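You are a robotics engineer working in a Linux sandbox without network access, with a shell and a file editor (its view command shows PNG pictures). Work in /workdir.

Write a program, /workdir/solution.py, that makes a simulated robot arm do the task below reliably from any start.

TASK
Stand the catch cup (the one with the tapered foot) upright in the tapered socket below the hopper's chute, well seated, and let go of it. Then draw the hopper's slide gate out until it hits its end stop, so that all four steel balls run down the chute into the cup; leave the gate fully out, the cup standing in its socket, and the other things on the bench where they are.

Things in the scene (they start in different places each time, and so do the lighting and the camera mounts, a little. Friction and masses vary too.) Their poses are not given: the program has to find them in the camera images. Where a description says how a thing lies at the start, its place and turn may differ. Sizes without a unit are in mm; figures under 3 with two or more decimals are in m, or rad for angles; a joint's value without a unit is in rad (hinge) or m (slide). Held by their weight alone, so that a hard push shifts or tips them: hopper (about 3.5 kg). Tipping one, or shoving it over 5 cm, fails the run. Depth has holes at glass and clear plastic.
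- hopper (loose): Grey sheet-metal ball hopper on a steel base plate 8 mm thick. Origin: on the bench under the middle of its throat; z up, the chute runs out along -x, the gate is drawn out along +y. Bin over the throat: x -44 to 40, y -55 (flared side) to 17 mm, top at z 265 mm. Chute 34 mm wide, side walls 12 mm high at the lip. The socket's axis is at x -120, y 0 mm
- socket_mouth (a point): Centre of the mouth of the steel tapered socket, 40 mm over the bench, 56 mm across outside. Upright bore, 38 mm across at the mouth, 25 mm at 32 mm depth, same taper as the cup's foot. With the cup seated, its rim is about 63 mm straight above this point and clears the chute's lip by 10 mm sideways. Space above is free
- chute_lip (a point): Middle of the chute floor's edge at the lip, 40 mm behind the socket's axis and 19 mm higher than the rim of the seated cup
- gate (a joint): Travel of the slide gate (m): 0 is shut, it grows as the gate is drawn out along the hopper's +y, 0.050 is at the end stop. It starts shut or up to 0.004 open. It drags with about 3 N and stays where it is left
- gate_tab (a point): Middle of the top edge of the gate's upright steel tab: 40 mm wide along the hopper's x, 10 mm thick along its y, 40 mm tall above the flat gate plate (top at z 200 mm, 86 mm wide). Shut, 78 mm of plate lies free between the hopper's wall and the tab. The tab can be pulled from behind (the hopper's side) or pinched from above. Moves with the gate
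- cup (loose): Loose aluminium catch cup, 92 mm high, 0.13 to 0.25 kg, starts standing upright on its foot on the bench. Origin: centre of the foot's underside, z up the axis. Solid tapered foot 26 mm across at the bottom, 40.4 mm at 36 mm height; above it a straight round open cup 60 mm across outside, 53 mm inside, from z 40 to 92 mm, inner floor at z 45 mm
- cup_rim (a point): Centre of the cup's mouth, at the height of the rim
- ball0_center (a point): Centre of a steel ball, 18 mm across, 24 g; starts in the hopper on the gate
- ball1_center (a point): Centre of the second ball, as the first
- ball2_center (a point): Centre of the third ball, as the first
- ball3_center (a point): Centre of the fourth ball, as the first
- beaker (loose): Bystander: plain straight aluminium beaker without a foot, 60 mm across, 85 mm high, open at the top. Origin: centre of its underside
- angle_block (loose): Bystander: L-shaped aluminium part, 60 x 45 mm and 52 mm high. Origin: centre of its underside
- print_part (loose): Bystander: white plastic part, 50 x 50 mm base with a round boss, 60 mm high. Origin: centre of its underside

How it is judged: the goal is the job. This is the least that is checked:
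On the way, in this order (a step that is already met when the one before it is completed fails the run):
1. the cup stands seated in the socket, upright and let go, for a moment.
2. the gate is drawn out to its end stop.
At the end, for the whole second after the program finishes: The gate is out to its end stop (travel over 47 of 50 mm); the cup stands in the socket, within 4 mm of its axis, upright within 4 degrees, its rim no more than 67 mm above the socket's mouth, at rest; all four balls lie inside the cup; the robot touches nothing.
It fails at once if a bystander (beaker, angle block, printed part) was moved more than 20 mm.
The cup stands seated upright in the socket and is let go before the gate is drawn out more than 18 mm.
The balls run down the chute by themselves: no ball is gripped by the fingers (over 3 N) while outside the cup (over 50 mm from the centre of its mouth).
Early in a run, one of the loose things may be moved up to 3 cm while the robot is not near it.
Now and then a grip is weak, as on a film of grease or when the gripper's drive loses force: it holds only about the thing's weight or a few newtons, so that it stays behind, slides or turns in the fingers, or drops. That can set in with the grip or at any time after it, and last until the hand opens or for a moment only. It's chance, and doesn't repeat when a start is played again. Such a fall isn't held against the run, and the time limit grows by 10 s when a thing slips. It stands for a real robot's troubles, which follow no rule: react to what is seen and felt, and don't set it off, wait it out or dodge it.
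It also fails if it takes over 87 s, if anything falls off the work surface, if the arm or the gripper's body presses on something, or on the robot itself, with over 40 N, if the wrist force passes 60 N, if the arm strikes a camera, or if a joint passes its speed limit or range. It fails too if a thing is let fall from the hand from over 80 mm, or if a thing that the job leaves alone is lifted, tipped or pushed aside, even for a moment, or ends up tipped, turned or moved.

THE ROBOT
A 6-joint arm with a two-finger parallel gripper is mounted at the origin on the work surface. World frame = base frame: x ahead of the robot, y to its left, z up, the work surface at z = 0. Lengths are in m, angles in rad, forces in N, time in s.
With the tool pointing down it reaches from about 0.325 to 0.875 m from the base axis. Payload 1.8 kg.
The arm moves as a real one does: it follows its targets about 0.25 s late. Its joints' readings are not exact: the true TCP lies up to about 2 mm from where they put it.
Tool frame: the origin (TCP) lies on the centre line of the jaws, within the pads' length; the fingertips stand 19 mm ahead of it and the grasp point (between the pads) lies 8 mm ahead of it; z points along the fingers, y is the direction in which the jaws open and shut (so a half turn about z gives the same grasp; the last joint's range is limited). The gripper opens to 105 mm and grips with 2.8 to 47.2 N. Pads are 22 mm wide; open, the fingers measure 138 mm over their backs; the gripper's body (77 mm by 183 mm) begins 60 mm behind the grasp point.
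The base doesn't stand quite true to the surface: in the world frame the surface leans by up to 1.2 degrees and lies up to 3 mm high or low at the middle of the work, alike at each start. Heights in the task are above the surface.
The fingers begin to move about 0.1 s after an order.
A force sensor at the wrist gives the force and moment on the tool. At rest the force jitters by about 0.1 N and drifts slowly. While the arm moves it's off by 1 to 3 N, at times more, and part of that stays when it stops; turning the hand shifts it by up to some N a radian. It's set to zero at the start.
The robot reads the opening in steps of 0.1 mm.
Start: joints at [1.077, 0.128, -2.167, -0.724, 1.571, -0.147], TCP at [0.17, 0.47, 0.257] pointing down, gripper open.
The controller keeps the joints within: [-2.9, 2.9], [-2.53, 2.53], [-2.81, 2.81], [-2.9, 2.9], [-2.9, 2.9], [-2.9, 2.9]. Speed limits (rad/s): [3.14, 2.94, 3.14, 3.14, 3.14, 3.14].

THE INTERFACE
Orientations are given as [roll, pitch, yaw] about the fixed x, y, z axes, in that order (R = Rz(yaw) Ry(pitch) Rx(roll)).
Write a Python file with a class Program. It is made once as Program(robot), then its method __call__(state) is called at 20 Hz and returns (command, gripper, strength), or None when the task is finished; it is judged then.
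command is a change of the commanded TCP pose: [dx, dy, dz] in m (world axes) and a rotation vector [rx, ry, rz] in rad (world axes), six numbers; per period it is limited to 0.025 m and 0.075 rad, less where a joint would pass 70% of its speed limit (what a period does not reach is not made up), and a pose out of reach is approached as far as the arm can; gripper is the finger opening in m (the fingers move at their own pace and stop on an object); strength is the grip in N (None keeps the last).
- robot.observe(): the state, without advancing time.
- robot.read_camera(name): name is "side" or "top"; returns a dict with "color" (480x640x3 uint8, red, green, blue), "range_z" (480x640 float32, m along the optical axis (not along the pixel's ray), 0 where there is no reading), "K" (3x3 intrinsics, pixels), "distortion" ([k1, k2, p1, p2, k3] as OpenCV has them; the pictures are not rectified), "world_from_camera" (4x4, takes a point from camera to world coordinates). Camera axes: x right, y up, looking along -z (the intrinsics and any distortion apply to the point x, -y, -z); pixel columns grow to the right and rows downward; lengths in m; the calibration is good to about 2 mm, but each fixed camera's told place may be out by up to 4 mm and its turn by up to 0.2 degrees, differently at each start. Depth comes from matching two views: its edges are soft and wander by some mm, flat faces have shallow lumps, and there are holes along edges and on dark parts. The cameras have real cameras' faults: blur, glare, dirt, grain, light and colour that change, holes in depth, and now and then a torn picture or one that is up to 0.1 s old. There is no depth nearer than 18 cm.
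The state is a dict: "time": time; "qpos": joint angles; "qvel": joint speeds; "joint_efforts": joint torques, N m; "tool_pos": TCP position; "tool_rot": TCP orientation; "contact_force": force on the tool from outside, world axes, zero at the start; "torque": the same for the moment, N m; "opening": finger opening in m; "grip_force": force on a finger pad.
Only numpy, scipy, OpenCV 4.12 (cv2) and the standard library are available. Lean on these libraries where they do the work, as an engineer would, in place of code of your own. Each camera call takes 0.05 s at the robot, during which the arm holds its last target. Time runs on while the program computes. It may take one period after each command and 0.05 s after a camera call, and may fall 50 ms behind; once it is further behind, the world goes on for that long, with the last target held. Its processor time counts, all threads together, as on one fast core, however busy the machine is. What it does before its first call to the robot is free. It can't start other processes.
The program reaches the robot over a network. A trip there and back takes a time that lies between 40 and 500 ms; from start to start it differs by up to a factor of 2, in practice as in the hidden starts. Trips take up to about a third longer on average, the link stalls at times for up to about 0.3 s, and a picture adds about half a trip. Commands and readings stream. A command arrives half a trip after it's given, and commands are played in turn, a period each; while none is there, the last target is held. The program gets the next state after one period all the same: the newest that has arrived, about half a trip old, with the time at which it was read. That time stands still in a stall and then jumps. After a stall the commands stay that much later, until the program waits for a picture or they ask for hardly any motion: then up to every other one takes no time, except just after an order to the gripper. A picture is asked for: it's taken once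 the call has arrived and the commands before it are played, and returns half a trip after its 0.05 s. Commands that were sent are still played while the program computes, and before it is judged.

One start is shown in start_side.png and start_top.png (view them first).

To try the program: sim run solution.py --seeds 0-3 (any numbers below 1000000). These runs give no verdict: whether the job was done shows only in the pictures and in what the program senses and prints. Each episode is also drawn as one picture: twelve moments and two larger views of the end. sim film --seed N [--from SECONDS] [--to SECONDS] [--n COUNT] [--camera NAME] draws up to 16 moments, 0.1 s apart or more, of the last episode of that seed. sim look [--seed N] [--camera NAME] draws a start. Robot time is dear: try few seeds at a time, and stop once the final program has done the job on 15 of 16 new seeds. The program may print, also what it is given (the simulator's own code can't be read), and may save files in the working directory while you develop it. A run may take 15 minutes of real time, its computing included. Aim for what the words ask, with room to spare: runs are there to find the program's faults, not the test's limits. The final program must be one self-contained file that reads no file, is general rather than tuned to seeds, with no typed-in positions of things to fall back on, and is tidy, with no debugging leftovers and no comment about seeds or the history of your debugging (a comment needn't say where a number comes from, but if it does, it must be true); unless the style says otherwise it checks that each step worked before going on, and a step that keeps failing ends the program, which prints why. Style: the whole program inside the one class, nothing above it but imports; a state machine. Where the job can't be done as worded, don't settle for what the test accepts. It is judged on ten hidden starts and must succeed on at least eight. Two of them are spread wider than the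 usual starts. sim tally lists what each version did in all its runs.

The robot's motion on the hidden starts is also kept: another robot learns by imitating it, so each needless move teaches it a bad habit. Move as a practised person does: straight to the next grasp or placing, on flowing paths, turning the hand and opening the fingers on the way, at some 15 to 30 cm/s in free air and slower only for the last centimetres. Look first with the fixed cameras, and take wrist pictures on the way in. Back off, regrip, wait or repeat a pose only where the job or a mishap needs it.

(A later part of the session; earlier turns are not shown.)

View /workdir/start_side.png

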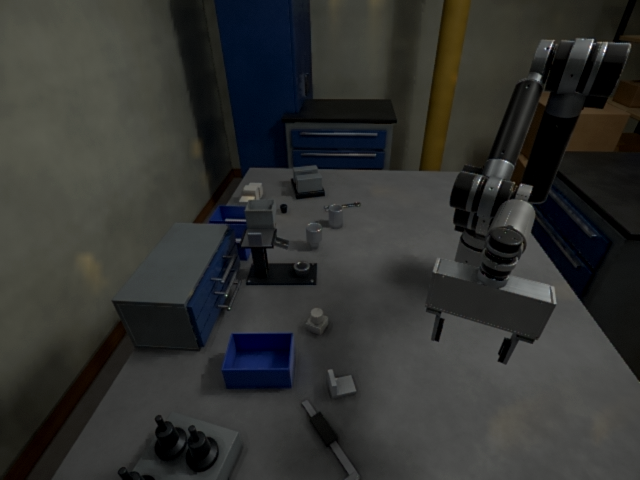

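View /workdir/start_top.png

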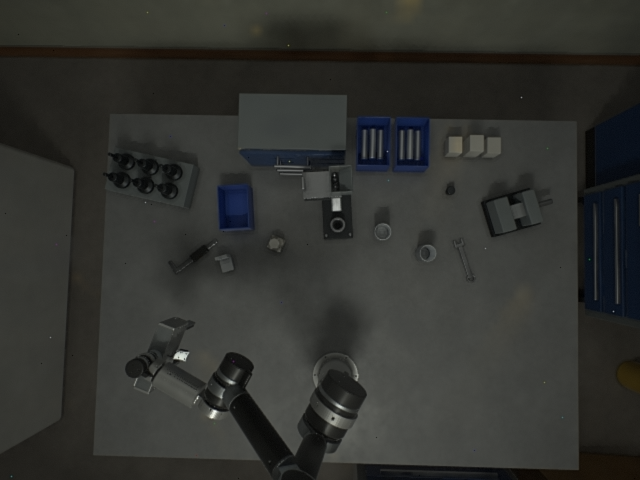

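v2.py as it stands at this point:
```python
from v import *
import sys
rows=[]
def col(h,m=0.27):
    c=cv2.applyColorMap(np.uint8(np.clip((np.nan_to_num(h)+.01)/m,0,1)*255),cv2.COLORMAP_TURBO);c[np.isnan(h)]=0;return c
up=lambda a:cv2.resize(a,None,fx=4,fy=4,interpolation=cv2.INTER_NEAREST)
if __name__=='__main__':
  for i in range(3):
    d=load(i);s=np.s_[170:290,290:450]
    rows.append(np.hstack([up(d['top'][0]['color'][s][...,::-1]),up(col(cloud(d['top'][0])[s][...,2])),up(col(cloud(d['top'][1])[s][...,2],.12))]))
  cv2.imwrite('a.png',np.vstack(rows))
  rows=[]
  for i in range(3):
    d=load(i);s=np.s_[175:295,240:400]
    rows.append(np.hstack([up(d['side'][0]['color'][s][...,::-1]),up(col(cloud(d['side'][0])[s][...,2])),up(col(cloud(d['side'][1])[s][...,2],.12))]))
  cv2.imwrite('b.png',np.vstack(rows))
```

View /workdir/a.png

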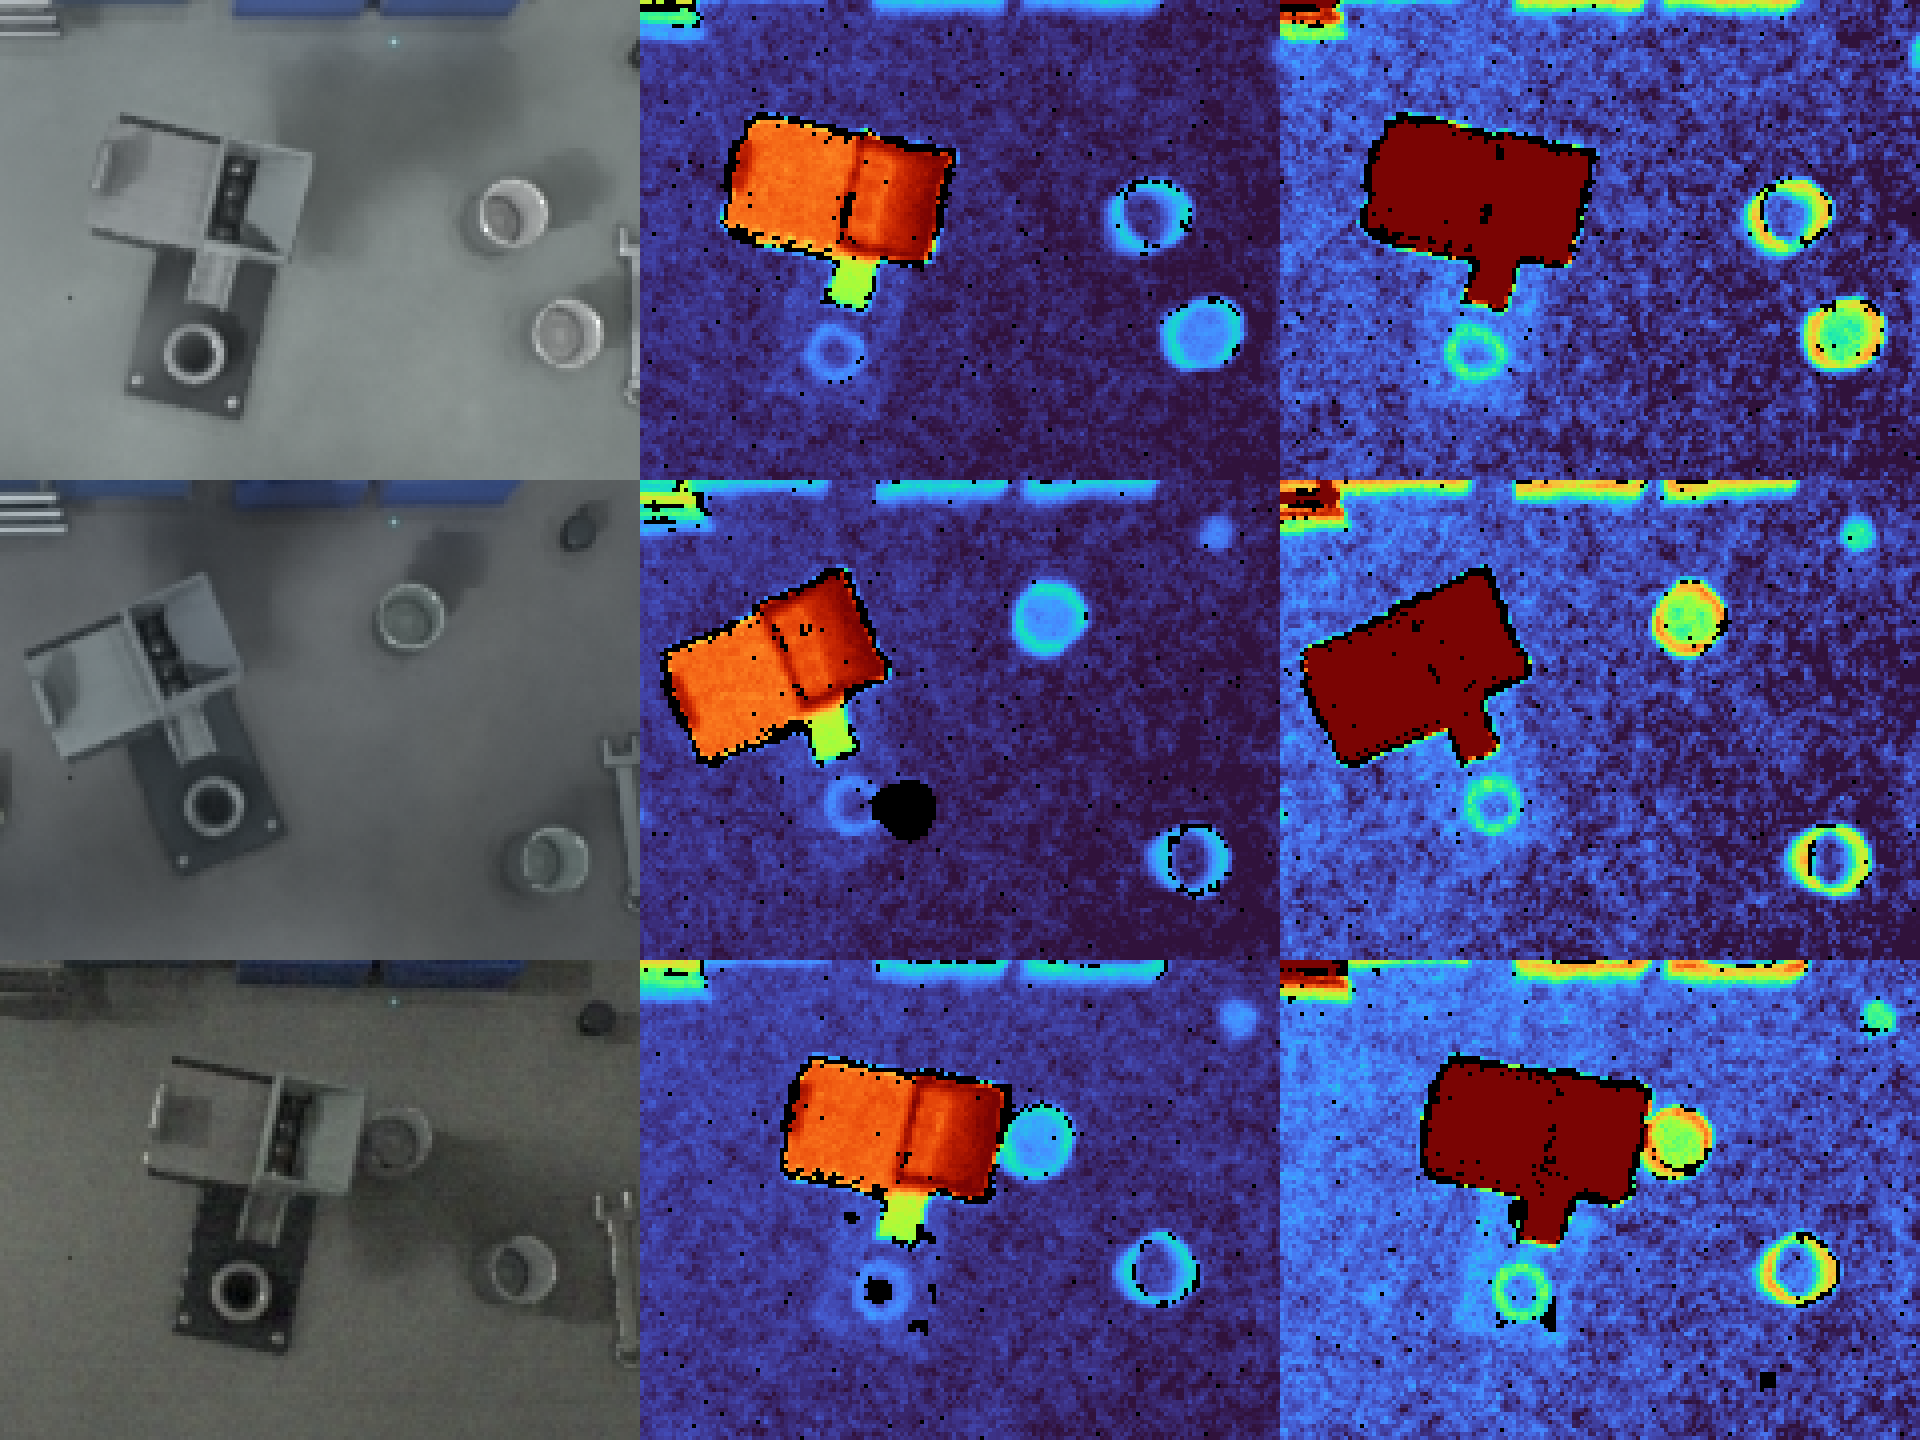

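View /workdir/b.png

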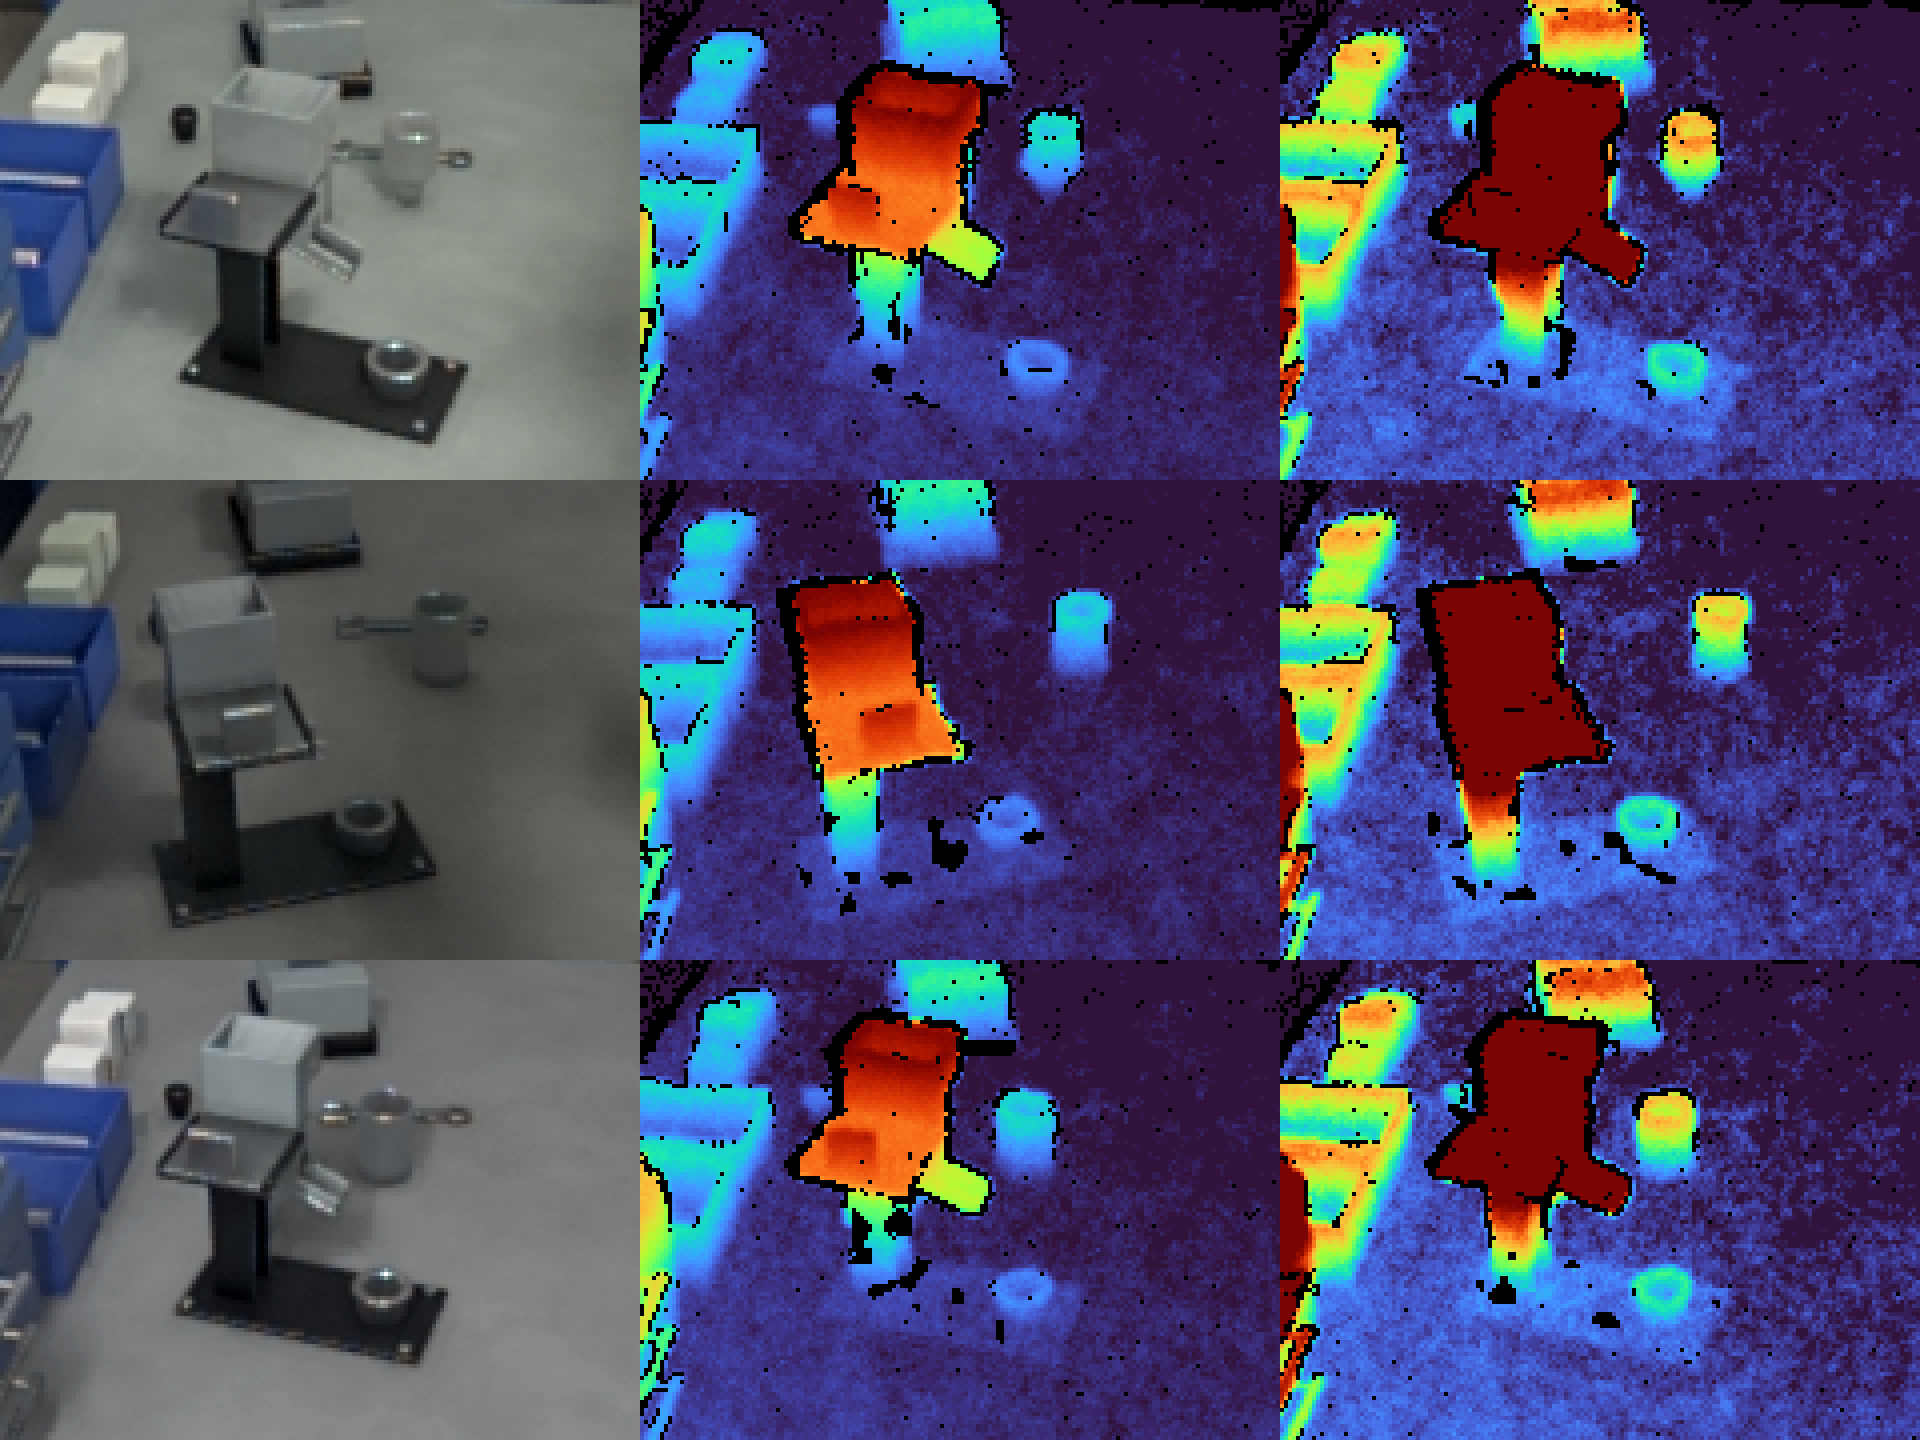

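```bash
cd /workdir; cat > v3.py <<'E'
from v2 import *
def plane(W):
    P=W[::3,::3].reshape(-1,3);P=P[(abs(P[:,2])<.03)&(P[:,0]>.25)&(P[:,0]<.8)&(abs(P[:,1])<.45)]
    k=np.ones(len(P),bool);A=np.c_[P[:,:2],np.ones(len(P))]
    for t in(.012,.007,.005,.005):
        c=np.linalg.lstsq(A[k],P[k,2],rcond=None)[0];r=P[:,2]-A@c;k=abs(r)<t
    return c,r[k].std()
def level(W):
    c,s=plane(W);n=np.array([-c[0],-c[1],1]);n/=np.linalg.norm(n)
    R=cv2.Rodrigues(np.cross([0,0,1],n))[0]
    return (W-[0,0,c[2]])@R,c,s
if __name__=='__main__':
  acc={'top':[],'side':[]}
  for i in range(6):
    d=load(i)
    for j in range(4):
      W,c,s=level(cloud(d['top'][j]))
      m=((W[...,2]>.185)&(W[...,2]<.28)).astype(np.uint8)
      n,L,S,C=cv2.connectedComponentsWithStats(m)
      for k in range(1,n):
        if S[k,4]<500: continue
        P=W[L==k];r=cv2.minAreaRect(P[:,:2].astype(np.float32))
        if abs(max(r[1])-.165)<.02 and abs(min(r[1])-.09)<.02:
            a=np.radians((r[2]+45)%90-45);ce=np.array(r[0]);print(i,c,round(c[2]+.5*c[0],4),round(s,4),ce,np.array(r[1]),np.degrees(a).round(1),np.median(P[P[:,2]<.21,2]).round(4))
      R=np.array([[np.cos(a),-np.sin(a),0],[np.sin(a),np.cos(a),0],[0,0,1]])
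      W2,c,s=level(cloud(d['side'][j]))
      if j==0:print('  side',c,c[2]+.5*c[0],s)
      if i in(0,):
       for nm,X in(('top',W),('side',W2)):
        Q=(X.reshape(-1,3)-[*ce,0])@R+[0,.025,0];acc[nm].append(Q[(abs(Q[:,0]+.05)<.15)&(abs(Q[:,1])<.15)])
  im=np.zeros((1200,1800,3),np.uint8)
  im[::40]=50;im[:,::40]=50
  for r,nm in enumerate(acc):
    Q=np.vstack(acc[nm])+[.2,.16,.02]
    for k,(a,b) in enumerate(((0,1),(0,2),(1,2))):
        q=Q[np.argsort(Q[:,2])];q=q[q[:,2]>.026]
        im[np.clip(600-q[:,b]*2000,0,599).astype(int)+600*r,np.clip(q[:,a]*2000,0,599).astype(int)+600*k]=col(q[:,2:3]-.0,.3)[:,0]
  cv2.imwrite('a.png',im)
E
python3 v3.py
```

View /workdir/a.png

```text
0 [ 0.0112  0.0161 -0.0063] -0.0007 0.0026 [ 0.5799 -0.0226] [0.163  0.0949] -13.3 0.2005
  side [ 0.0105  0.0173 -0.0069] -0.0016951123159187837 0.002264532908413412
0 [ 0.0117  0.0168 -0.0067] -0.0008 0.0026 [ 0.581 -0.022] [0.1621 0.0973] -13.4 0.2011
0 [ 0.0131  0.0153 -0.0075] -0.0009 0.0026 [ 0.5798 -0.0214] [0.1616 0.0941] -14.0 0.2005
0 [ 0.0129  0.0163 -0.0072] -0.0007 0.0026 [ 0.5802 -0.0218] [0.161  0.0953] -13.3 0.2011
1 [ 0.0124  0.02   -0.0063] -0.0001 0.0026 [0.5839 0.0404] [0.0941 0.163 ] 23.0 0.1982
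  side [ 0.0114  0.0148 -0.0079] -0.002181195258172882 0.002323778935324914
1 [ 0.0119  0.0199 -0.006 ] -0.0 0.0026 [0.5835 0.0411] [0.094  0.1632] 24.0 0.1988
1 [ 0.0131  0.0199 -0.0067] -0.0001 0.0026 [0.5844 0.0416] [0.0974 0.1643] 23.2 0.1992
1 [ 0.0121  0.0202 -0.006 ] 0.0 0.0026 [0.5816 0.0399] [0.0943 0.1638] 21.3 0.1988
2 [ 0.0154  0.0147 -0.0043] 0.0034 0.0027 [ 0.6012 -0.065 ] [0.1675 0.0982] -6.8 0.2002
  side [ 0.0164  0.0161 -0.0086] -0.0003933969076567942 0.0023277490754943565
2 [ 0.0155  0.0151 -0.0043] 0.0034 0.0026 [ 0.5997 -0.0649] [0.1661 0.0954] -12.6 0.2002
2 [ 0.0155  0.0146 -0.0042] 0.0036 0.0026 [ 0.6002 -0.0629] [0.1643 0.0991] -9.6 0.1991
2 [ 0.0146  0.0156 -0.0038] 0.0034 0.0026 [ 0.5995 -0.0651] [0.1688 0.0959] -10.1 0.2
3 [ 0.0139  0.0133 -0.0097] -0.0027 0.0026 [0.5569 0.0582] [0.096  0.1651] 8.7 0.2
  side [ 0.0136  0.0113 -0.0039] 0.002870388339885923 0.0022407679809027295
3 [ 0.0132  0.0137 -0.0093] -0.0027 0.0027 [0.5567 0.0571] [0.0965 0.1613] 7.2 0.2
3 [ 0.0132  0.0138 -0.0092] -0.0026 0.0026 [0.5578 0.0565] [0.094 0.163] 9.7 0.2007
3 [ 0.0151  0.0137 -0.0101] -0.0026 0.0026 [0.5573 0.0564] [0.0954 0.1633] 9.7 0.1998
4 [ 0.0119  0.0154 -0.0067] -0.0007 0.0026 [ 0.6194 -0.0026] [0.1601 0.0969] -10.8 0.1987
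  side [ 0.0106  0.0172 -0.0091] -0.0038232550947057357 0.002240458113588221
4 [ 0.011   0.0155 -0.0064] -0.0009 0.0027 [ 0.6203 -0.0006] [0.1629 0.0969] -11.0 0.1993
4 [ 0.0103  0.0156 -0.0058] -0.0007 0.0027 [ 0.6197 -0.0005] [0.166  0.0954] -10.4 0.1989
4 [ 0.0117  0.0142 -0.0066] -0.0008 0.0026 [0.6216 0.0001] [0.1607 0.0964] -9.7 0.1992
5 [ 0.0115  0.0151 -0.0052] 0.0005 0.0026 [ 0.5559 -0.047 ] [0.1627 0.0935] -2.6 0.1999
  side [ 0.0132  0.0176 -0.0055] 0.0011265492308413106 0.0022336712783484693
5 [ 0.013   0.0154 -0.0059] 0.0006 0.0027 [ 0.5549 -0.048 ] [0.1649 0.0938] -3.5 0.2001
5 [ 0.0129  0.0147 -0.0061] 0.0004 0.0026 [ 0.5565 -0.0465] [0.1636 0.0954] -2.5 0.2001
5 [ 0.0112  0.0155 -0.005 ] 0.0006 0.0027 [ 0.5569 -0.0482] [0.167  0.0964] -2.2 0.2
```

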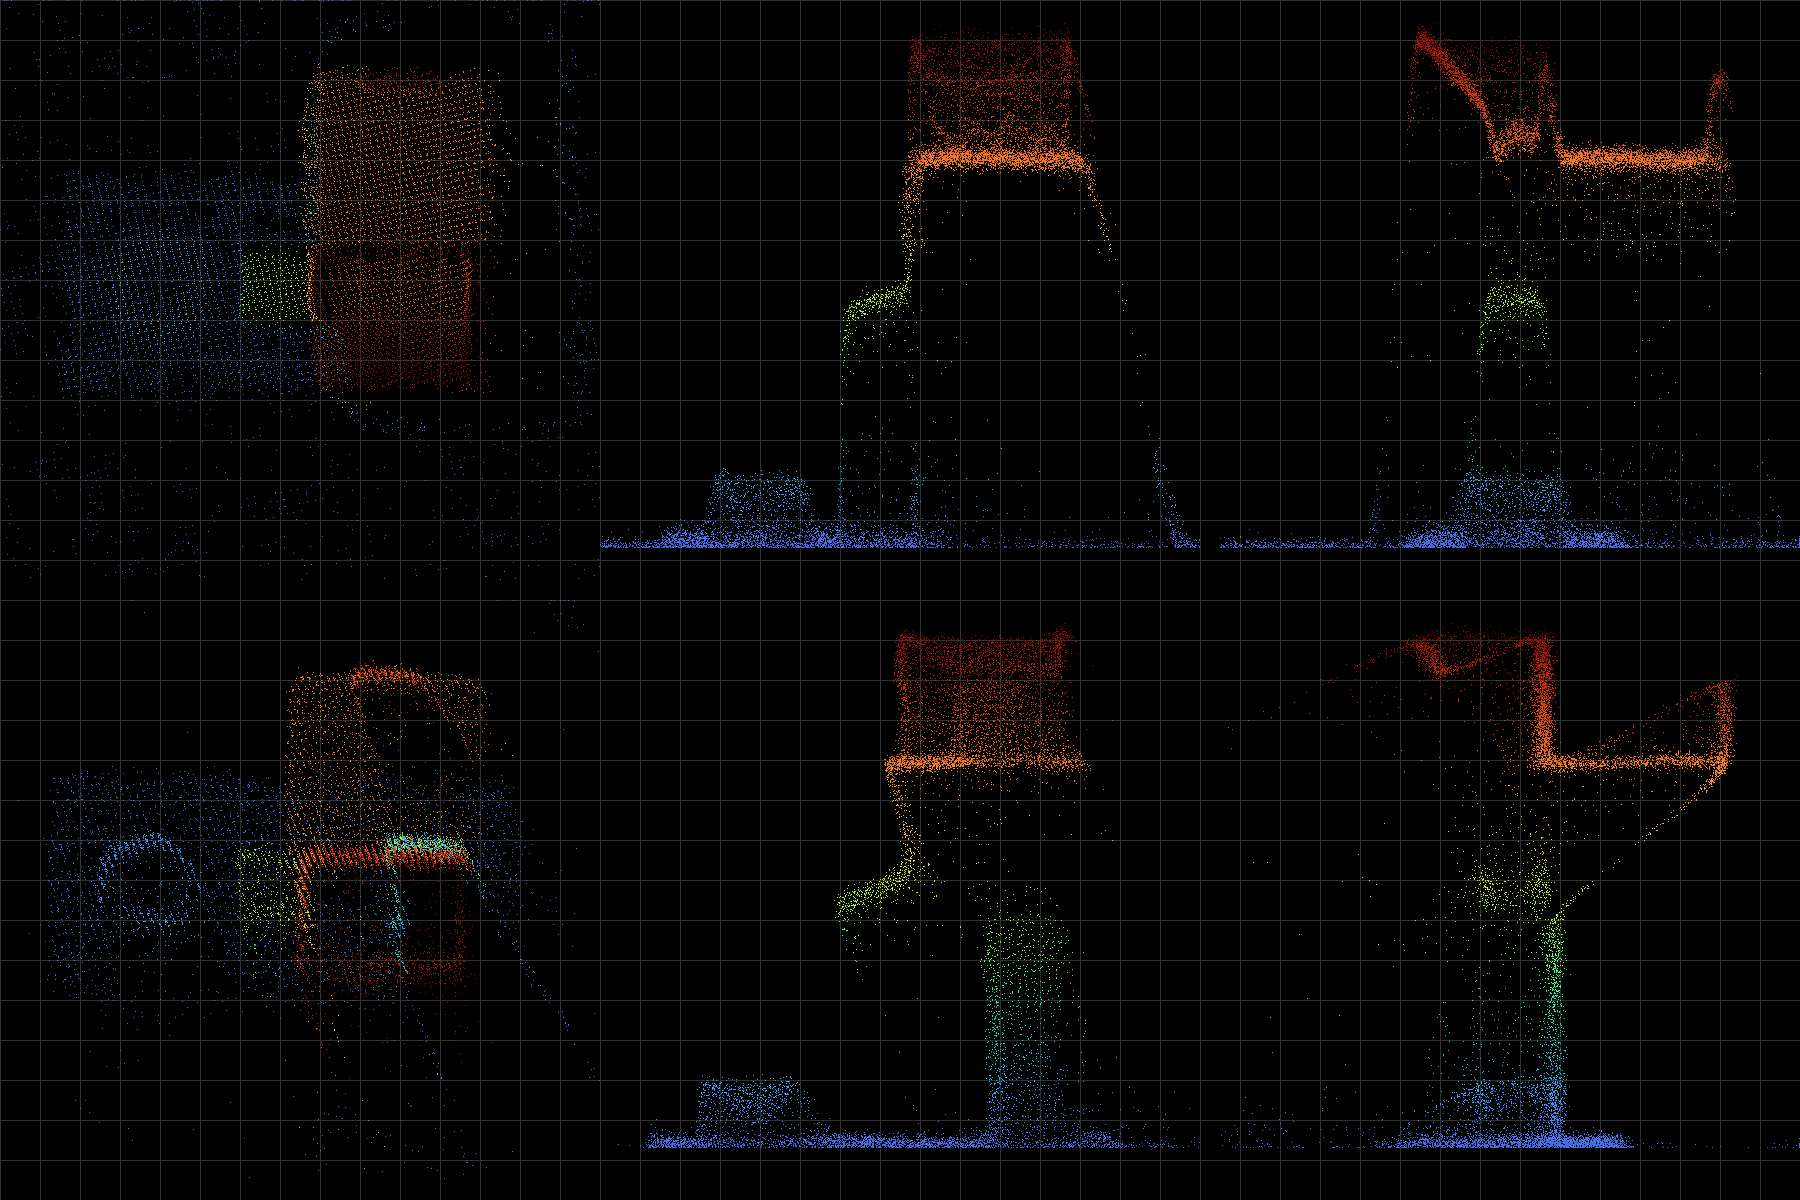

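```bash
cd /workdir; cat > v4.py <<'E'
from v3 import *
from scipy.spatial.transform import Rotation as Ro
im=np.zeros((1200,1800,3),np.uint8);im[::30]=50;im[:,::30]=50
d=load(0);st=d['state'];R=Ro.from_euler('z',st['tool_rot'][2]).as_matrix()
for r,nm in enumerate(('top','side')):
    Q=np.vstack([(cloud(f).reshape(-1,3)-st['tool_pos'])@R for f in d[nm]]);Q=Q[(abs(Q[:,:2]).max(1)<.2)&(Q[:,2]>-.04)&(Q[:,2]<.36)]+[.2,.2,.04]
    for k,(a,b) in enumerate(((0,1),(0,2),(1,2))):
        q=Q[np.argsort(Q[:,2])]
        im[np.clip(600-q[:,b]*1500,0,599).astype(int)+600*r,np.clip(q[:,a]*1500,0,599).astype(int)+600*k]=col(q[:,2:3]-.0,.4)[:,0]
cv2.imwrite('a.png',im)
cv2.imwrite('b.png',np.hstack([cv2.resize(d['side'][0]['color'][20:380,400:640],None,fx=3,fy=3),cv2.resize(d['top'][0]['color'][120:480,100:400],None,fx=3,fy=3)])[...,::-1])
E
python3 v4.py
```

View /workdir/a.png

View /workdir/b.png

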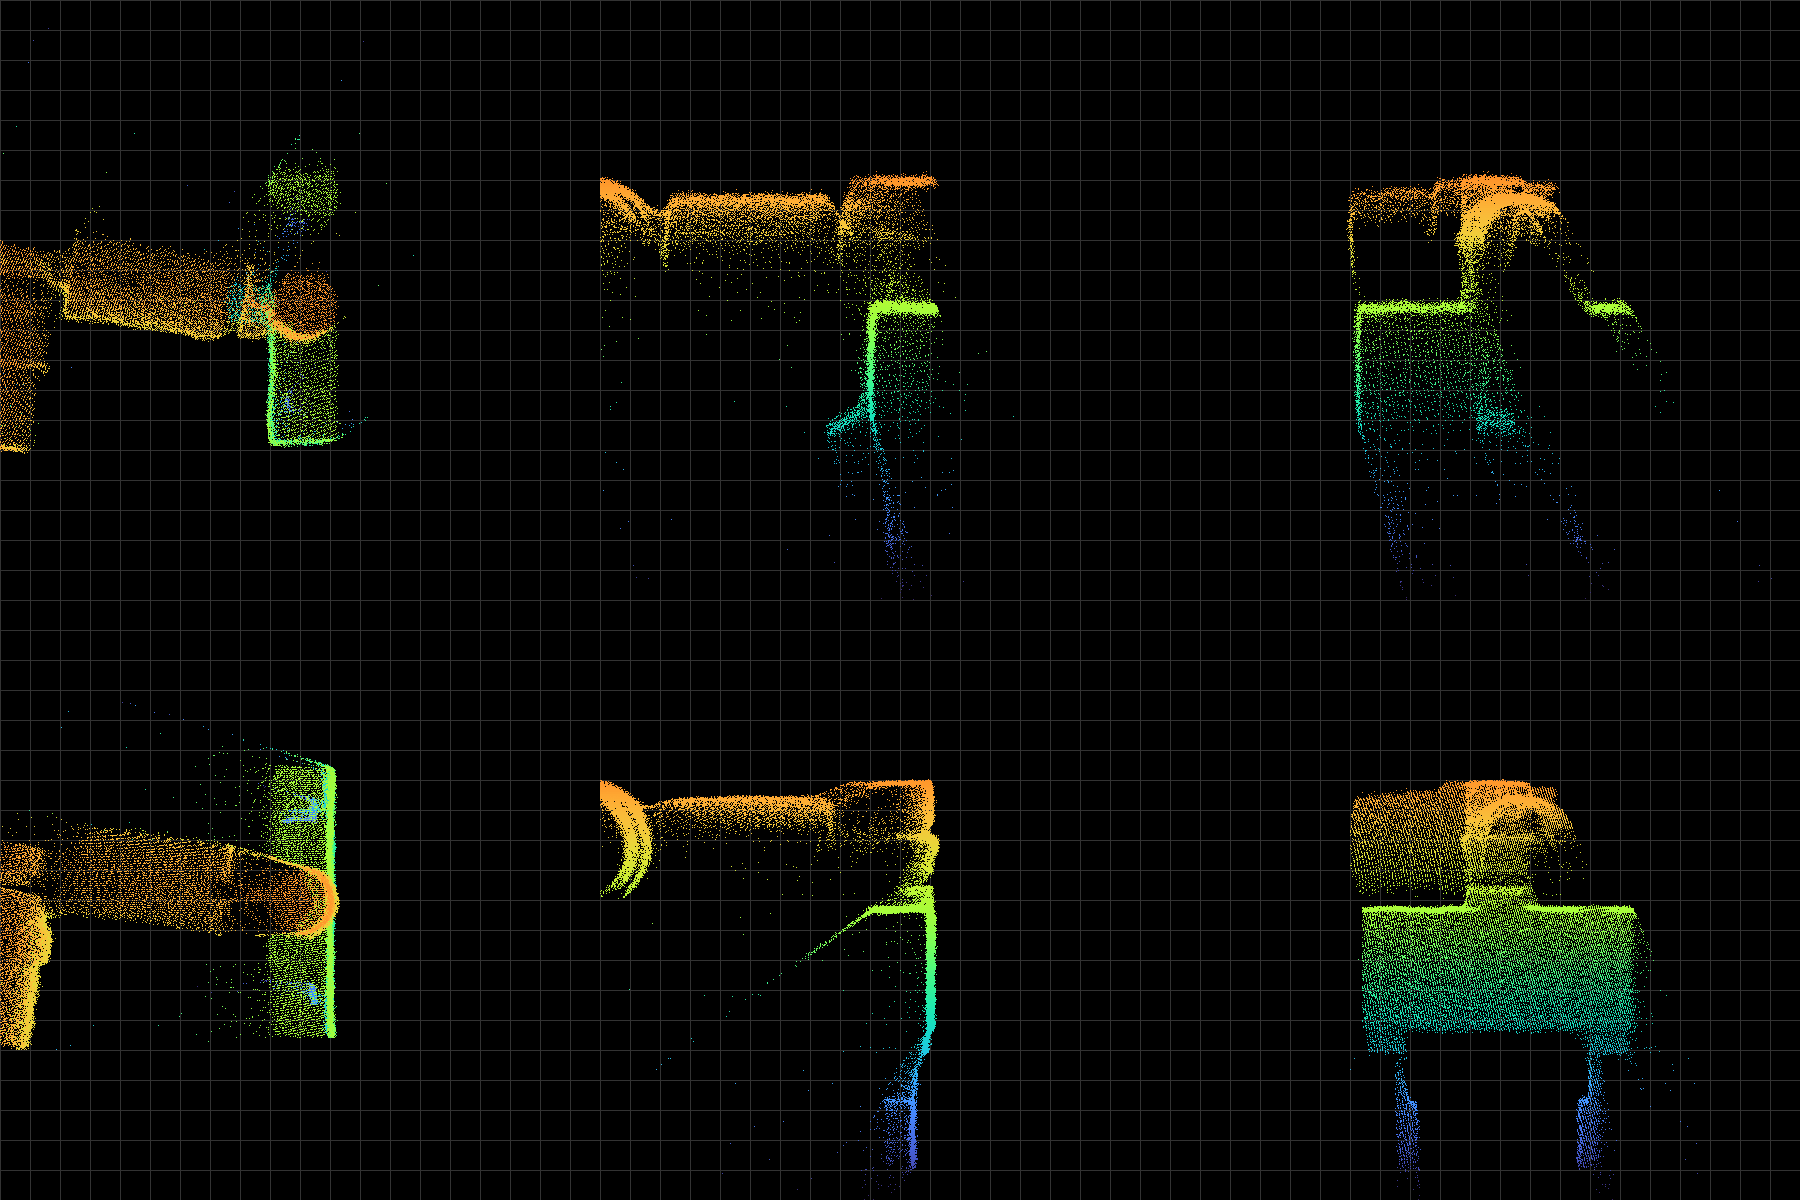

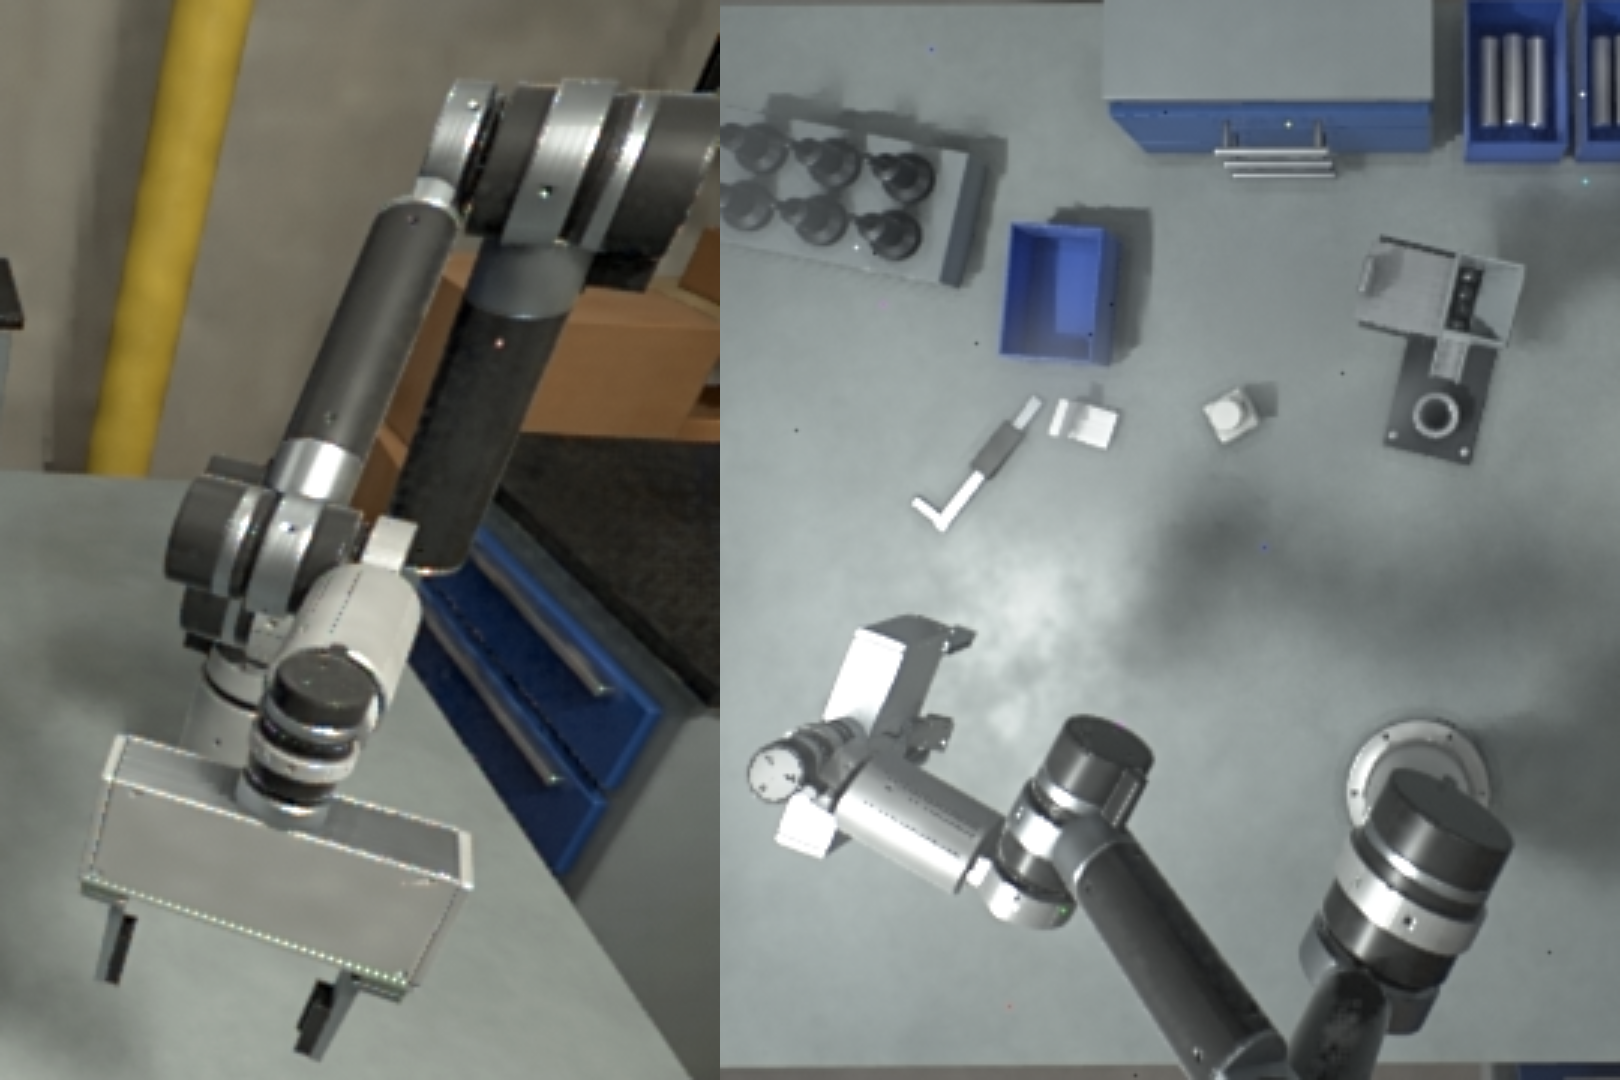

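```bash
cd /workdir; cat > p1.py <<'E'
from v3 import *
from scipy.optimize import least_squares
from scipy import ndimage
import time
def box(P,lo,hi):
    q=np.maximum(np.array(lo)/1e3-P,P-np.array(hi)/1e3);return np.linalg.norm(np.maximum(q,0),axis=1)+np.minimum(q.max(1),0)
def table(poly):
    m=np.zeros((400,200),np.uint8);p=np.array(poly,float);cv2.fillPoly(m,[np.int32(np.round((p+[0,50])*2))],1)
    return np.where(m,.5-ndimage.distance_transform_edt(m),ndimage.distance_transform_edt(1-m)-.5)*.0005
SO=table([(0,-20),(28,-20),(28,40),(19,40),(12.5,8),(0,8)])
CUP=table([(0,0),(13,0),(20.2,36),(30,40),(30,92),(26.5,92),(26.5,45),(0,45)])
def rev(T,P): return ndimage.map_coordinates(T,[(P[:,2]+.05)*2000,np.hypot(P[:,0],P[:,1])*2000],order=1,mode='nearest')
def hop(P,g):
    return np.min([box(P,(-44,-55,200),(40,17,265)),box(P,(-48,0,194),(48,105,200)),box(P-[0,g,0],(-20,95,200),(20,105,240)),box(P-np.outer(P[:,0]+.08,[0,0,.3]),(-80,-17,120),(-40,17,130)),rev(SO,P+[.12,0,0])],0)
def loc(P,p):
    a=p[2];R=np.array([[np.cos(a),-np.sin(a),0],[np.sin(a),np.cos(a),0],[0,0,1]]);return (P-[p[0],p[1],0])@R-[.12,0,0]
if __name__=='__main__':
  acc={'top':[],'side':[]}
  for i in range(6):
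    d=load(i);res={'top':[],'side':[]}
    for j in range(4):
      W,c,s=level(cloud(d['top'][j]))
      m=((W[...,2]>.185)&(W[...,2]<.28)).astype(np.uint8)
      n,L,S,C=cv2.connectedComponentsWithStats(m)
      for k in range(1,n):
        if S[k,4]<500: continue
        P=W[L==k];r=cv2.minAreaRect(P[:,:2].astype(np.float32))
        if abs(max(r[1])-.165)<.02 and abs(min(r[1])-.09)<.02:
            a=np.radians((r[2]+45)%90-45);ce=np.array(r[0])
      R=np.array([[np.cos(a),-np.sin(a)],[np.sin(a),np.cos(a)]])
      p=np.r_[ce+R@[-.12,-.025],a,0]
      W2,c,s=level(cloud(d['side'][j]))
      for nm,X in(('top',W),('side',W2)):
        X=X.reshape(-1,3);Q=loc(X,p);X=X[(abs(Q[:,0]+.05)<.15)&(abs(Q[:,1])<.15)]
        t=time.time()
        for tol in(.012,.006):
          P=X[(abs(hop(loc(X,p),p[3]))<tol)&(X[:,2]>.016)]
          p=least_squares(lambda p:hop(loc(P,p),p[3]),p,loss='cauchy',f_scale=.002,x_scale=[1,1,10,1],ftol=1e-4).x
        t=time.time()-t
        P=X[(np.hypot(*(X[:,:2]-p[:2]).T)<.036)&(X[:,2]>.016)&(X[:,2]<.05)]
        q=least_squares(lambda q:rev(SO,P-[*q,0]),p[:2],loss='cauchy',f_scale=.002).x
        res[nm].append(np.r_[p*[1e3,1e3,57.3,1e3],(q-p[:2])*1e3,t]);acc[nm].append(loc(X,p))
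    for nm in res:print(i,nm,np.mean(res[nm],0).round(2),np.std(res[nm],0,ddof=1).round(1))
  im=np.zeros((1200,1800,3),np.uint8)
  im[::40]=50;im[:,::40]=50
  for r,nm in enumerate(acc):
    Q=np.vstack(acc[nm])+[.2,.16,.02]
    for k,(a,b) in enumerate(((0,1),(0,2),(1,2))):
        q=Q[np.argsort(Q[:,2])];q=q[q[:,2]>.034]
        im[np.clip(600-q[:,b]*2000,0,599).astype(int)+600*r,np.clip(q[:,a]*2000,0,599).astype(int)+600*k]=col(q[:,2:3]-.0,.3)[:,0]
  cv2.imwrite('a.png',im)
E
python3 p1.py
```

View /workdir/a.png

```text
0 top [457.52 -21.55 -11.43  -1.87  -0.1   -0.27   0.03] [0.8 0.5 0.1 0.5 0.5 0.3 0. ]
0 side [451.29 -23.83 -12.58   3.04   1.93  -0.5    0.04] [0.5 0.6 0.4 0.9 2.3 1.3 0. ]
1 top [479.78 -27.08  21.62  -1.1    0.83   0.46   0.03] [0.4 0.3 0.2 1.2 0.9 0.4 0. ]
1 side [482.08 -37.91  22.24   8.73  -1.51  -0.68   0.05] [0.3 1.  0.6 4.6 0.8 0.5 0. ]
2 top [479.21 -65.76 -10.4   -0.32   0.02  -0.08   0.04] [0.9 0.8 0.5 1.2 0.5 0.4 0. ]
2 side [481.02 -65.9   -9.21   2.01  -0.89   0.52   0.03] [0.2 0.8 0.3 1.1 2.4 0.8 0. ]
3 top [440.08  14.24   8.86  -1.82  -0.12  -0.37   0.04] [1.1 0.6 0.9 2.1 0.3 0.3 0. ]
3 side [441.52  14.13   9.18  -0.66  -0.02  -0.06   0.03] [1.3 1.  0.5 0.6 1.8 1.  0. ]
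4 top [495.47  -3.01 -10.52  -3.24   0.93  -0.78   0.04] [0.6 0.6 1.7 3.2 0.4 0.4 0. ]
4 side [500.63  -5.97  -9.98   0.56   0.1   -1.26   0.04] [0.2 0.5 0.2 1.5 0.9 0.7 0. ]
5 top [435.31 -64.09  -3.45  -1.07   1.04   0.42   0.03] [0.6 0.4 0.4 0.8 0.6 0.1 0. ]
5 side [437.23 -65.44  -2.05   0.76   0.44   0.06   0.03] [0.8 0.5 0.2 0.6 3.3 0.6 0. ]
```

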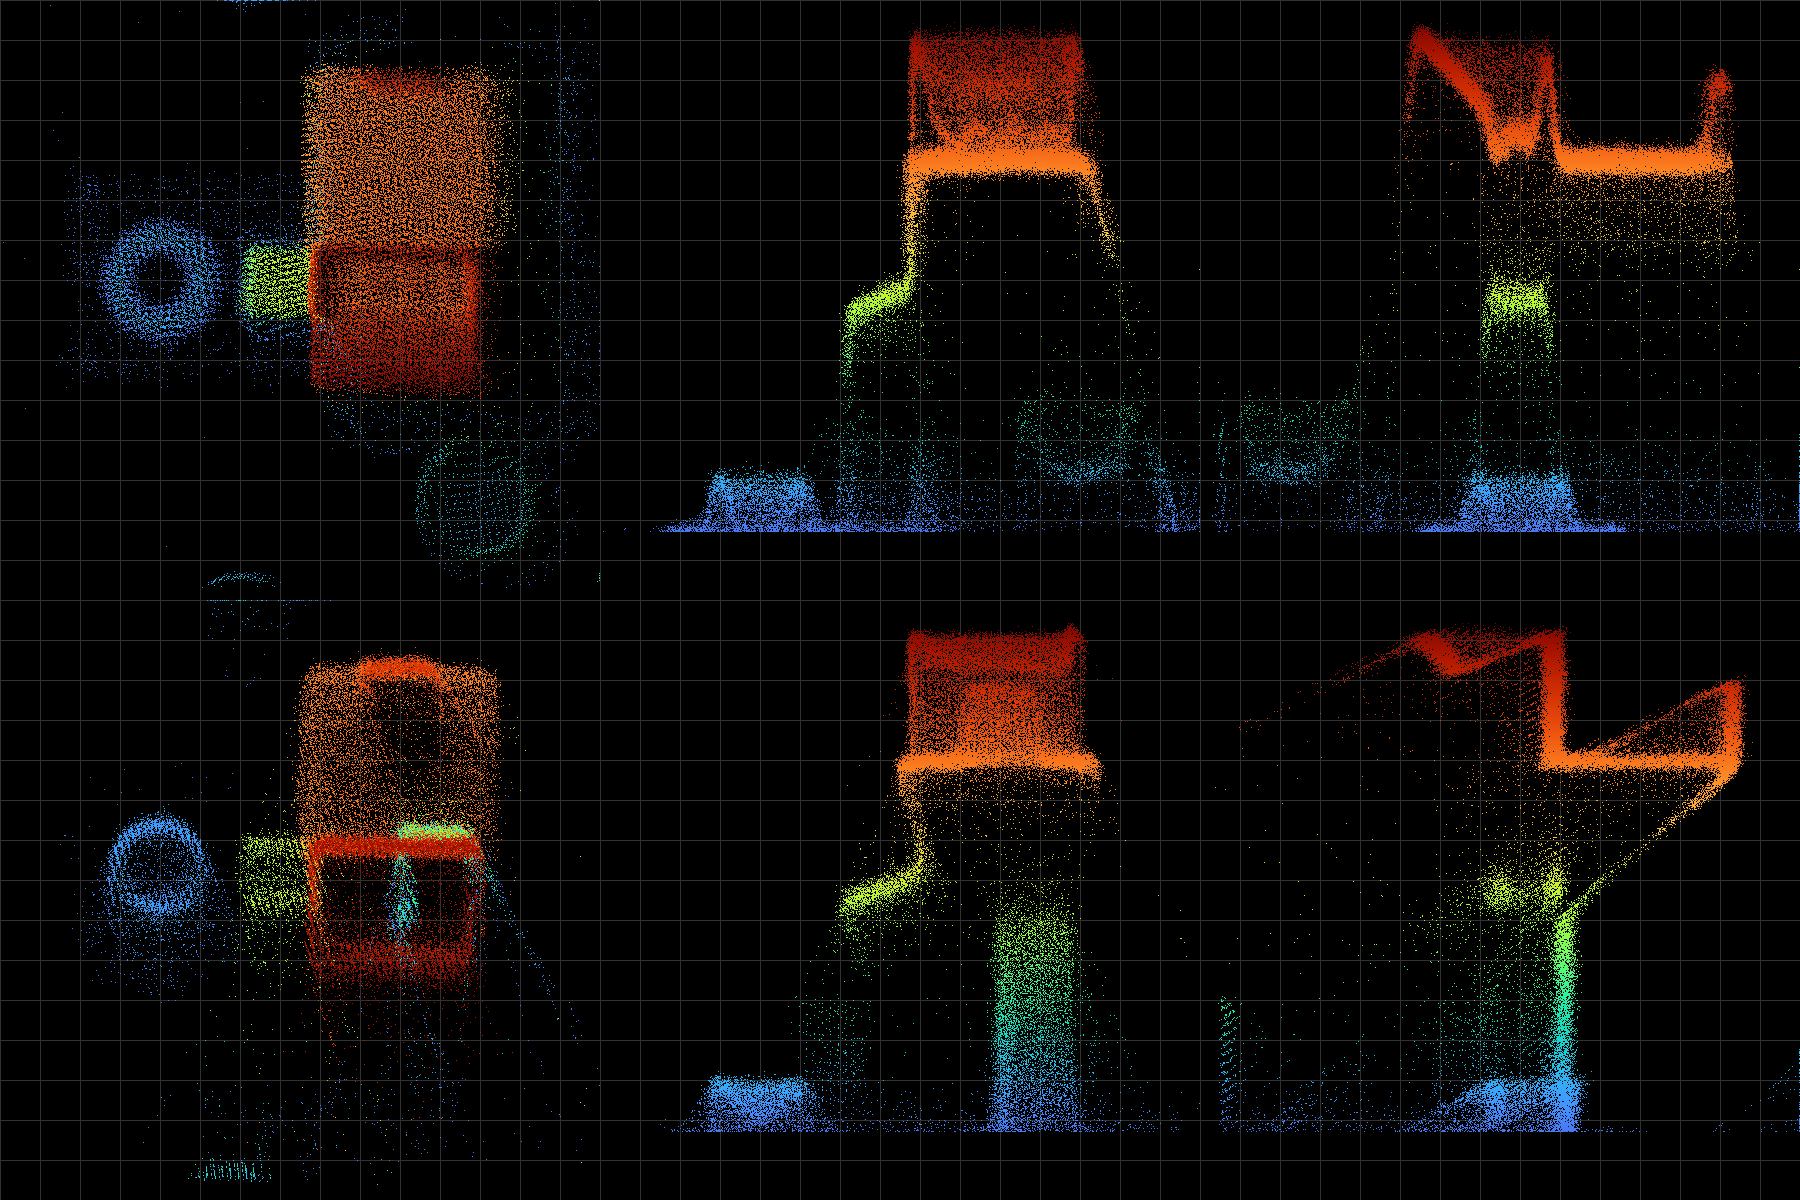

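```bash
cd /workdir; cat > p2.py <<'E'
from p1 import *
from scipy.spatial.transform import Rotation as Ro
def hand(P):
    return np.minimum(box(P,(-20,-91.5,-155),(20,91.5,-72)),np.maximum(np.hypot(P[:,0],P[:,1])-.022,abs(P[:,2]+.195)-.045))
diff=np.array([[-6.2,-2.3],[2.3,-10.8],[1.8,-.1],[1.4,-.1],[5.2,-3],[1.9,-1.3]])
for i in range(6):
    d=load(i);st=d['state'];R=Ro.from_euler('xyz',st['tool_rot']).as_matrix();o={}
    for nm in('top','side'):
        r=[]
        for f in d[nm]:
            W=cloud(f);X=W.reshape(-1,3)-st['tool_pos'];X=X[hand(X@R)<.02];p=np.zeros(3)
            for tol in(.015,.005):
                P=X[abs(hand((X-p)@R))<tol]
                p=least_squares(lambda p:hand((P-p)@R),p,loss='cauchy',f_scale=.002).x
            c,s=plane(W);n=np.array([-c[0],-c[1],1]);n/=np.linalg.norm(n);Rb=cv2.Rodrigues(np.cross([0,0,1],n))[0]
            r.append(np.r_[p,(st['tool_pos']+[0,0,.1]+p-[0,0,c[2]])@Rb]*1e3)
        print(i,nm,np.mean(r,0).round(1),np.std(r,0).round(1));o[nm]=np.mean(r,0)
    print('   hand diff',(o['side']-o['top']).round(1),'hopper diff',diff[i])
E
python3 p2.py
```

```text
0 top [  3.1  -0.4  -0.3 177.2 475.2 353.5] [0.2 0.2 0.1 0.3 0.3 0.5]
0 side [  0.4  -0.1  -1.4 173.9 475.9 352.2] [0.2 0.  0.1 0.2 0.1 0.1]
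   hand diff [-2.7  0.3 -1.1 -3.3  0.7 -1.2] hopper diff [-6.2 -2.3]
1 top [ -4.3   2.9   0.8 169.8 479.8 352. ] [0.2 0.2 0.1 0.2 0.2 0.3]
1 side [  0.8  -0.7  -2.3 174.3 474.3 353. ] [0.2 0.1 0.1 0.3 0.1 0.2]
   hand diff [ 5.  -3.6 -3.1  4.5 -5.5  1. ] hopper diff [  2.3 -10.8]
2 top [  3.6  -2.4   1.7 178.8 472.7 352.7] [0.4 0.3 0.1 0.4 0.3 0.3]
2 side [  5.3   2.8  -2.9 181.1 478.3 352.1] [0.2 0.1 0.1 0.4 0.2 0.4]
   hand diff [ 1.7  5.3 -4.6  2.4  5.6 -0.6] hopper diff [ 1.8 -0.1]
3 top [ -1.3  -2.5  -2.8 173.4 472.2 354.6] [0.6 0.3 0.1 0.7 0.3 0.3]
3 side [  0.1   1.9   0.2 174.6 475.8 352.9] [0.2 0.1 0.1 0.1 0.2 0.1]
   hand diff [ 1.4  4.4  2.9  1.2  3.6 -1.7] hopper diff [ 1.4 -0.1]
4 top [ -1.2  -3.   -1.5 172.4 472.2 352.4] [0.2 0.2 0.1 0.3 0.3 0.5]
4 side [  0.8  -1.5  -3.2 174.4 474.4 352.6] [0.1 0.1 0.1 0.2 0.1 0.1]
   hand diff [ 2.   1.5 -1.7  2.   2.2  0.2] hopper diff [ 5.2 -3. ]
5 top [  0.7  -1.6  -0.6 174.7 473.6 352.4] [0.2 0.1 0.1 0.2 0.2 0.4]
5 side [  0.4  -0.2   0.  174.8 475.9 351.5] [0.1 0.  0.1 0.1 0.  0.1]
   hand diff [-0.3  1.4  0.6  0.1  2.3 -0.9] hopper diff [ 1.9 -1.3]
```

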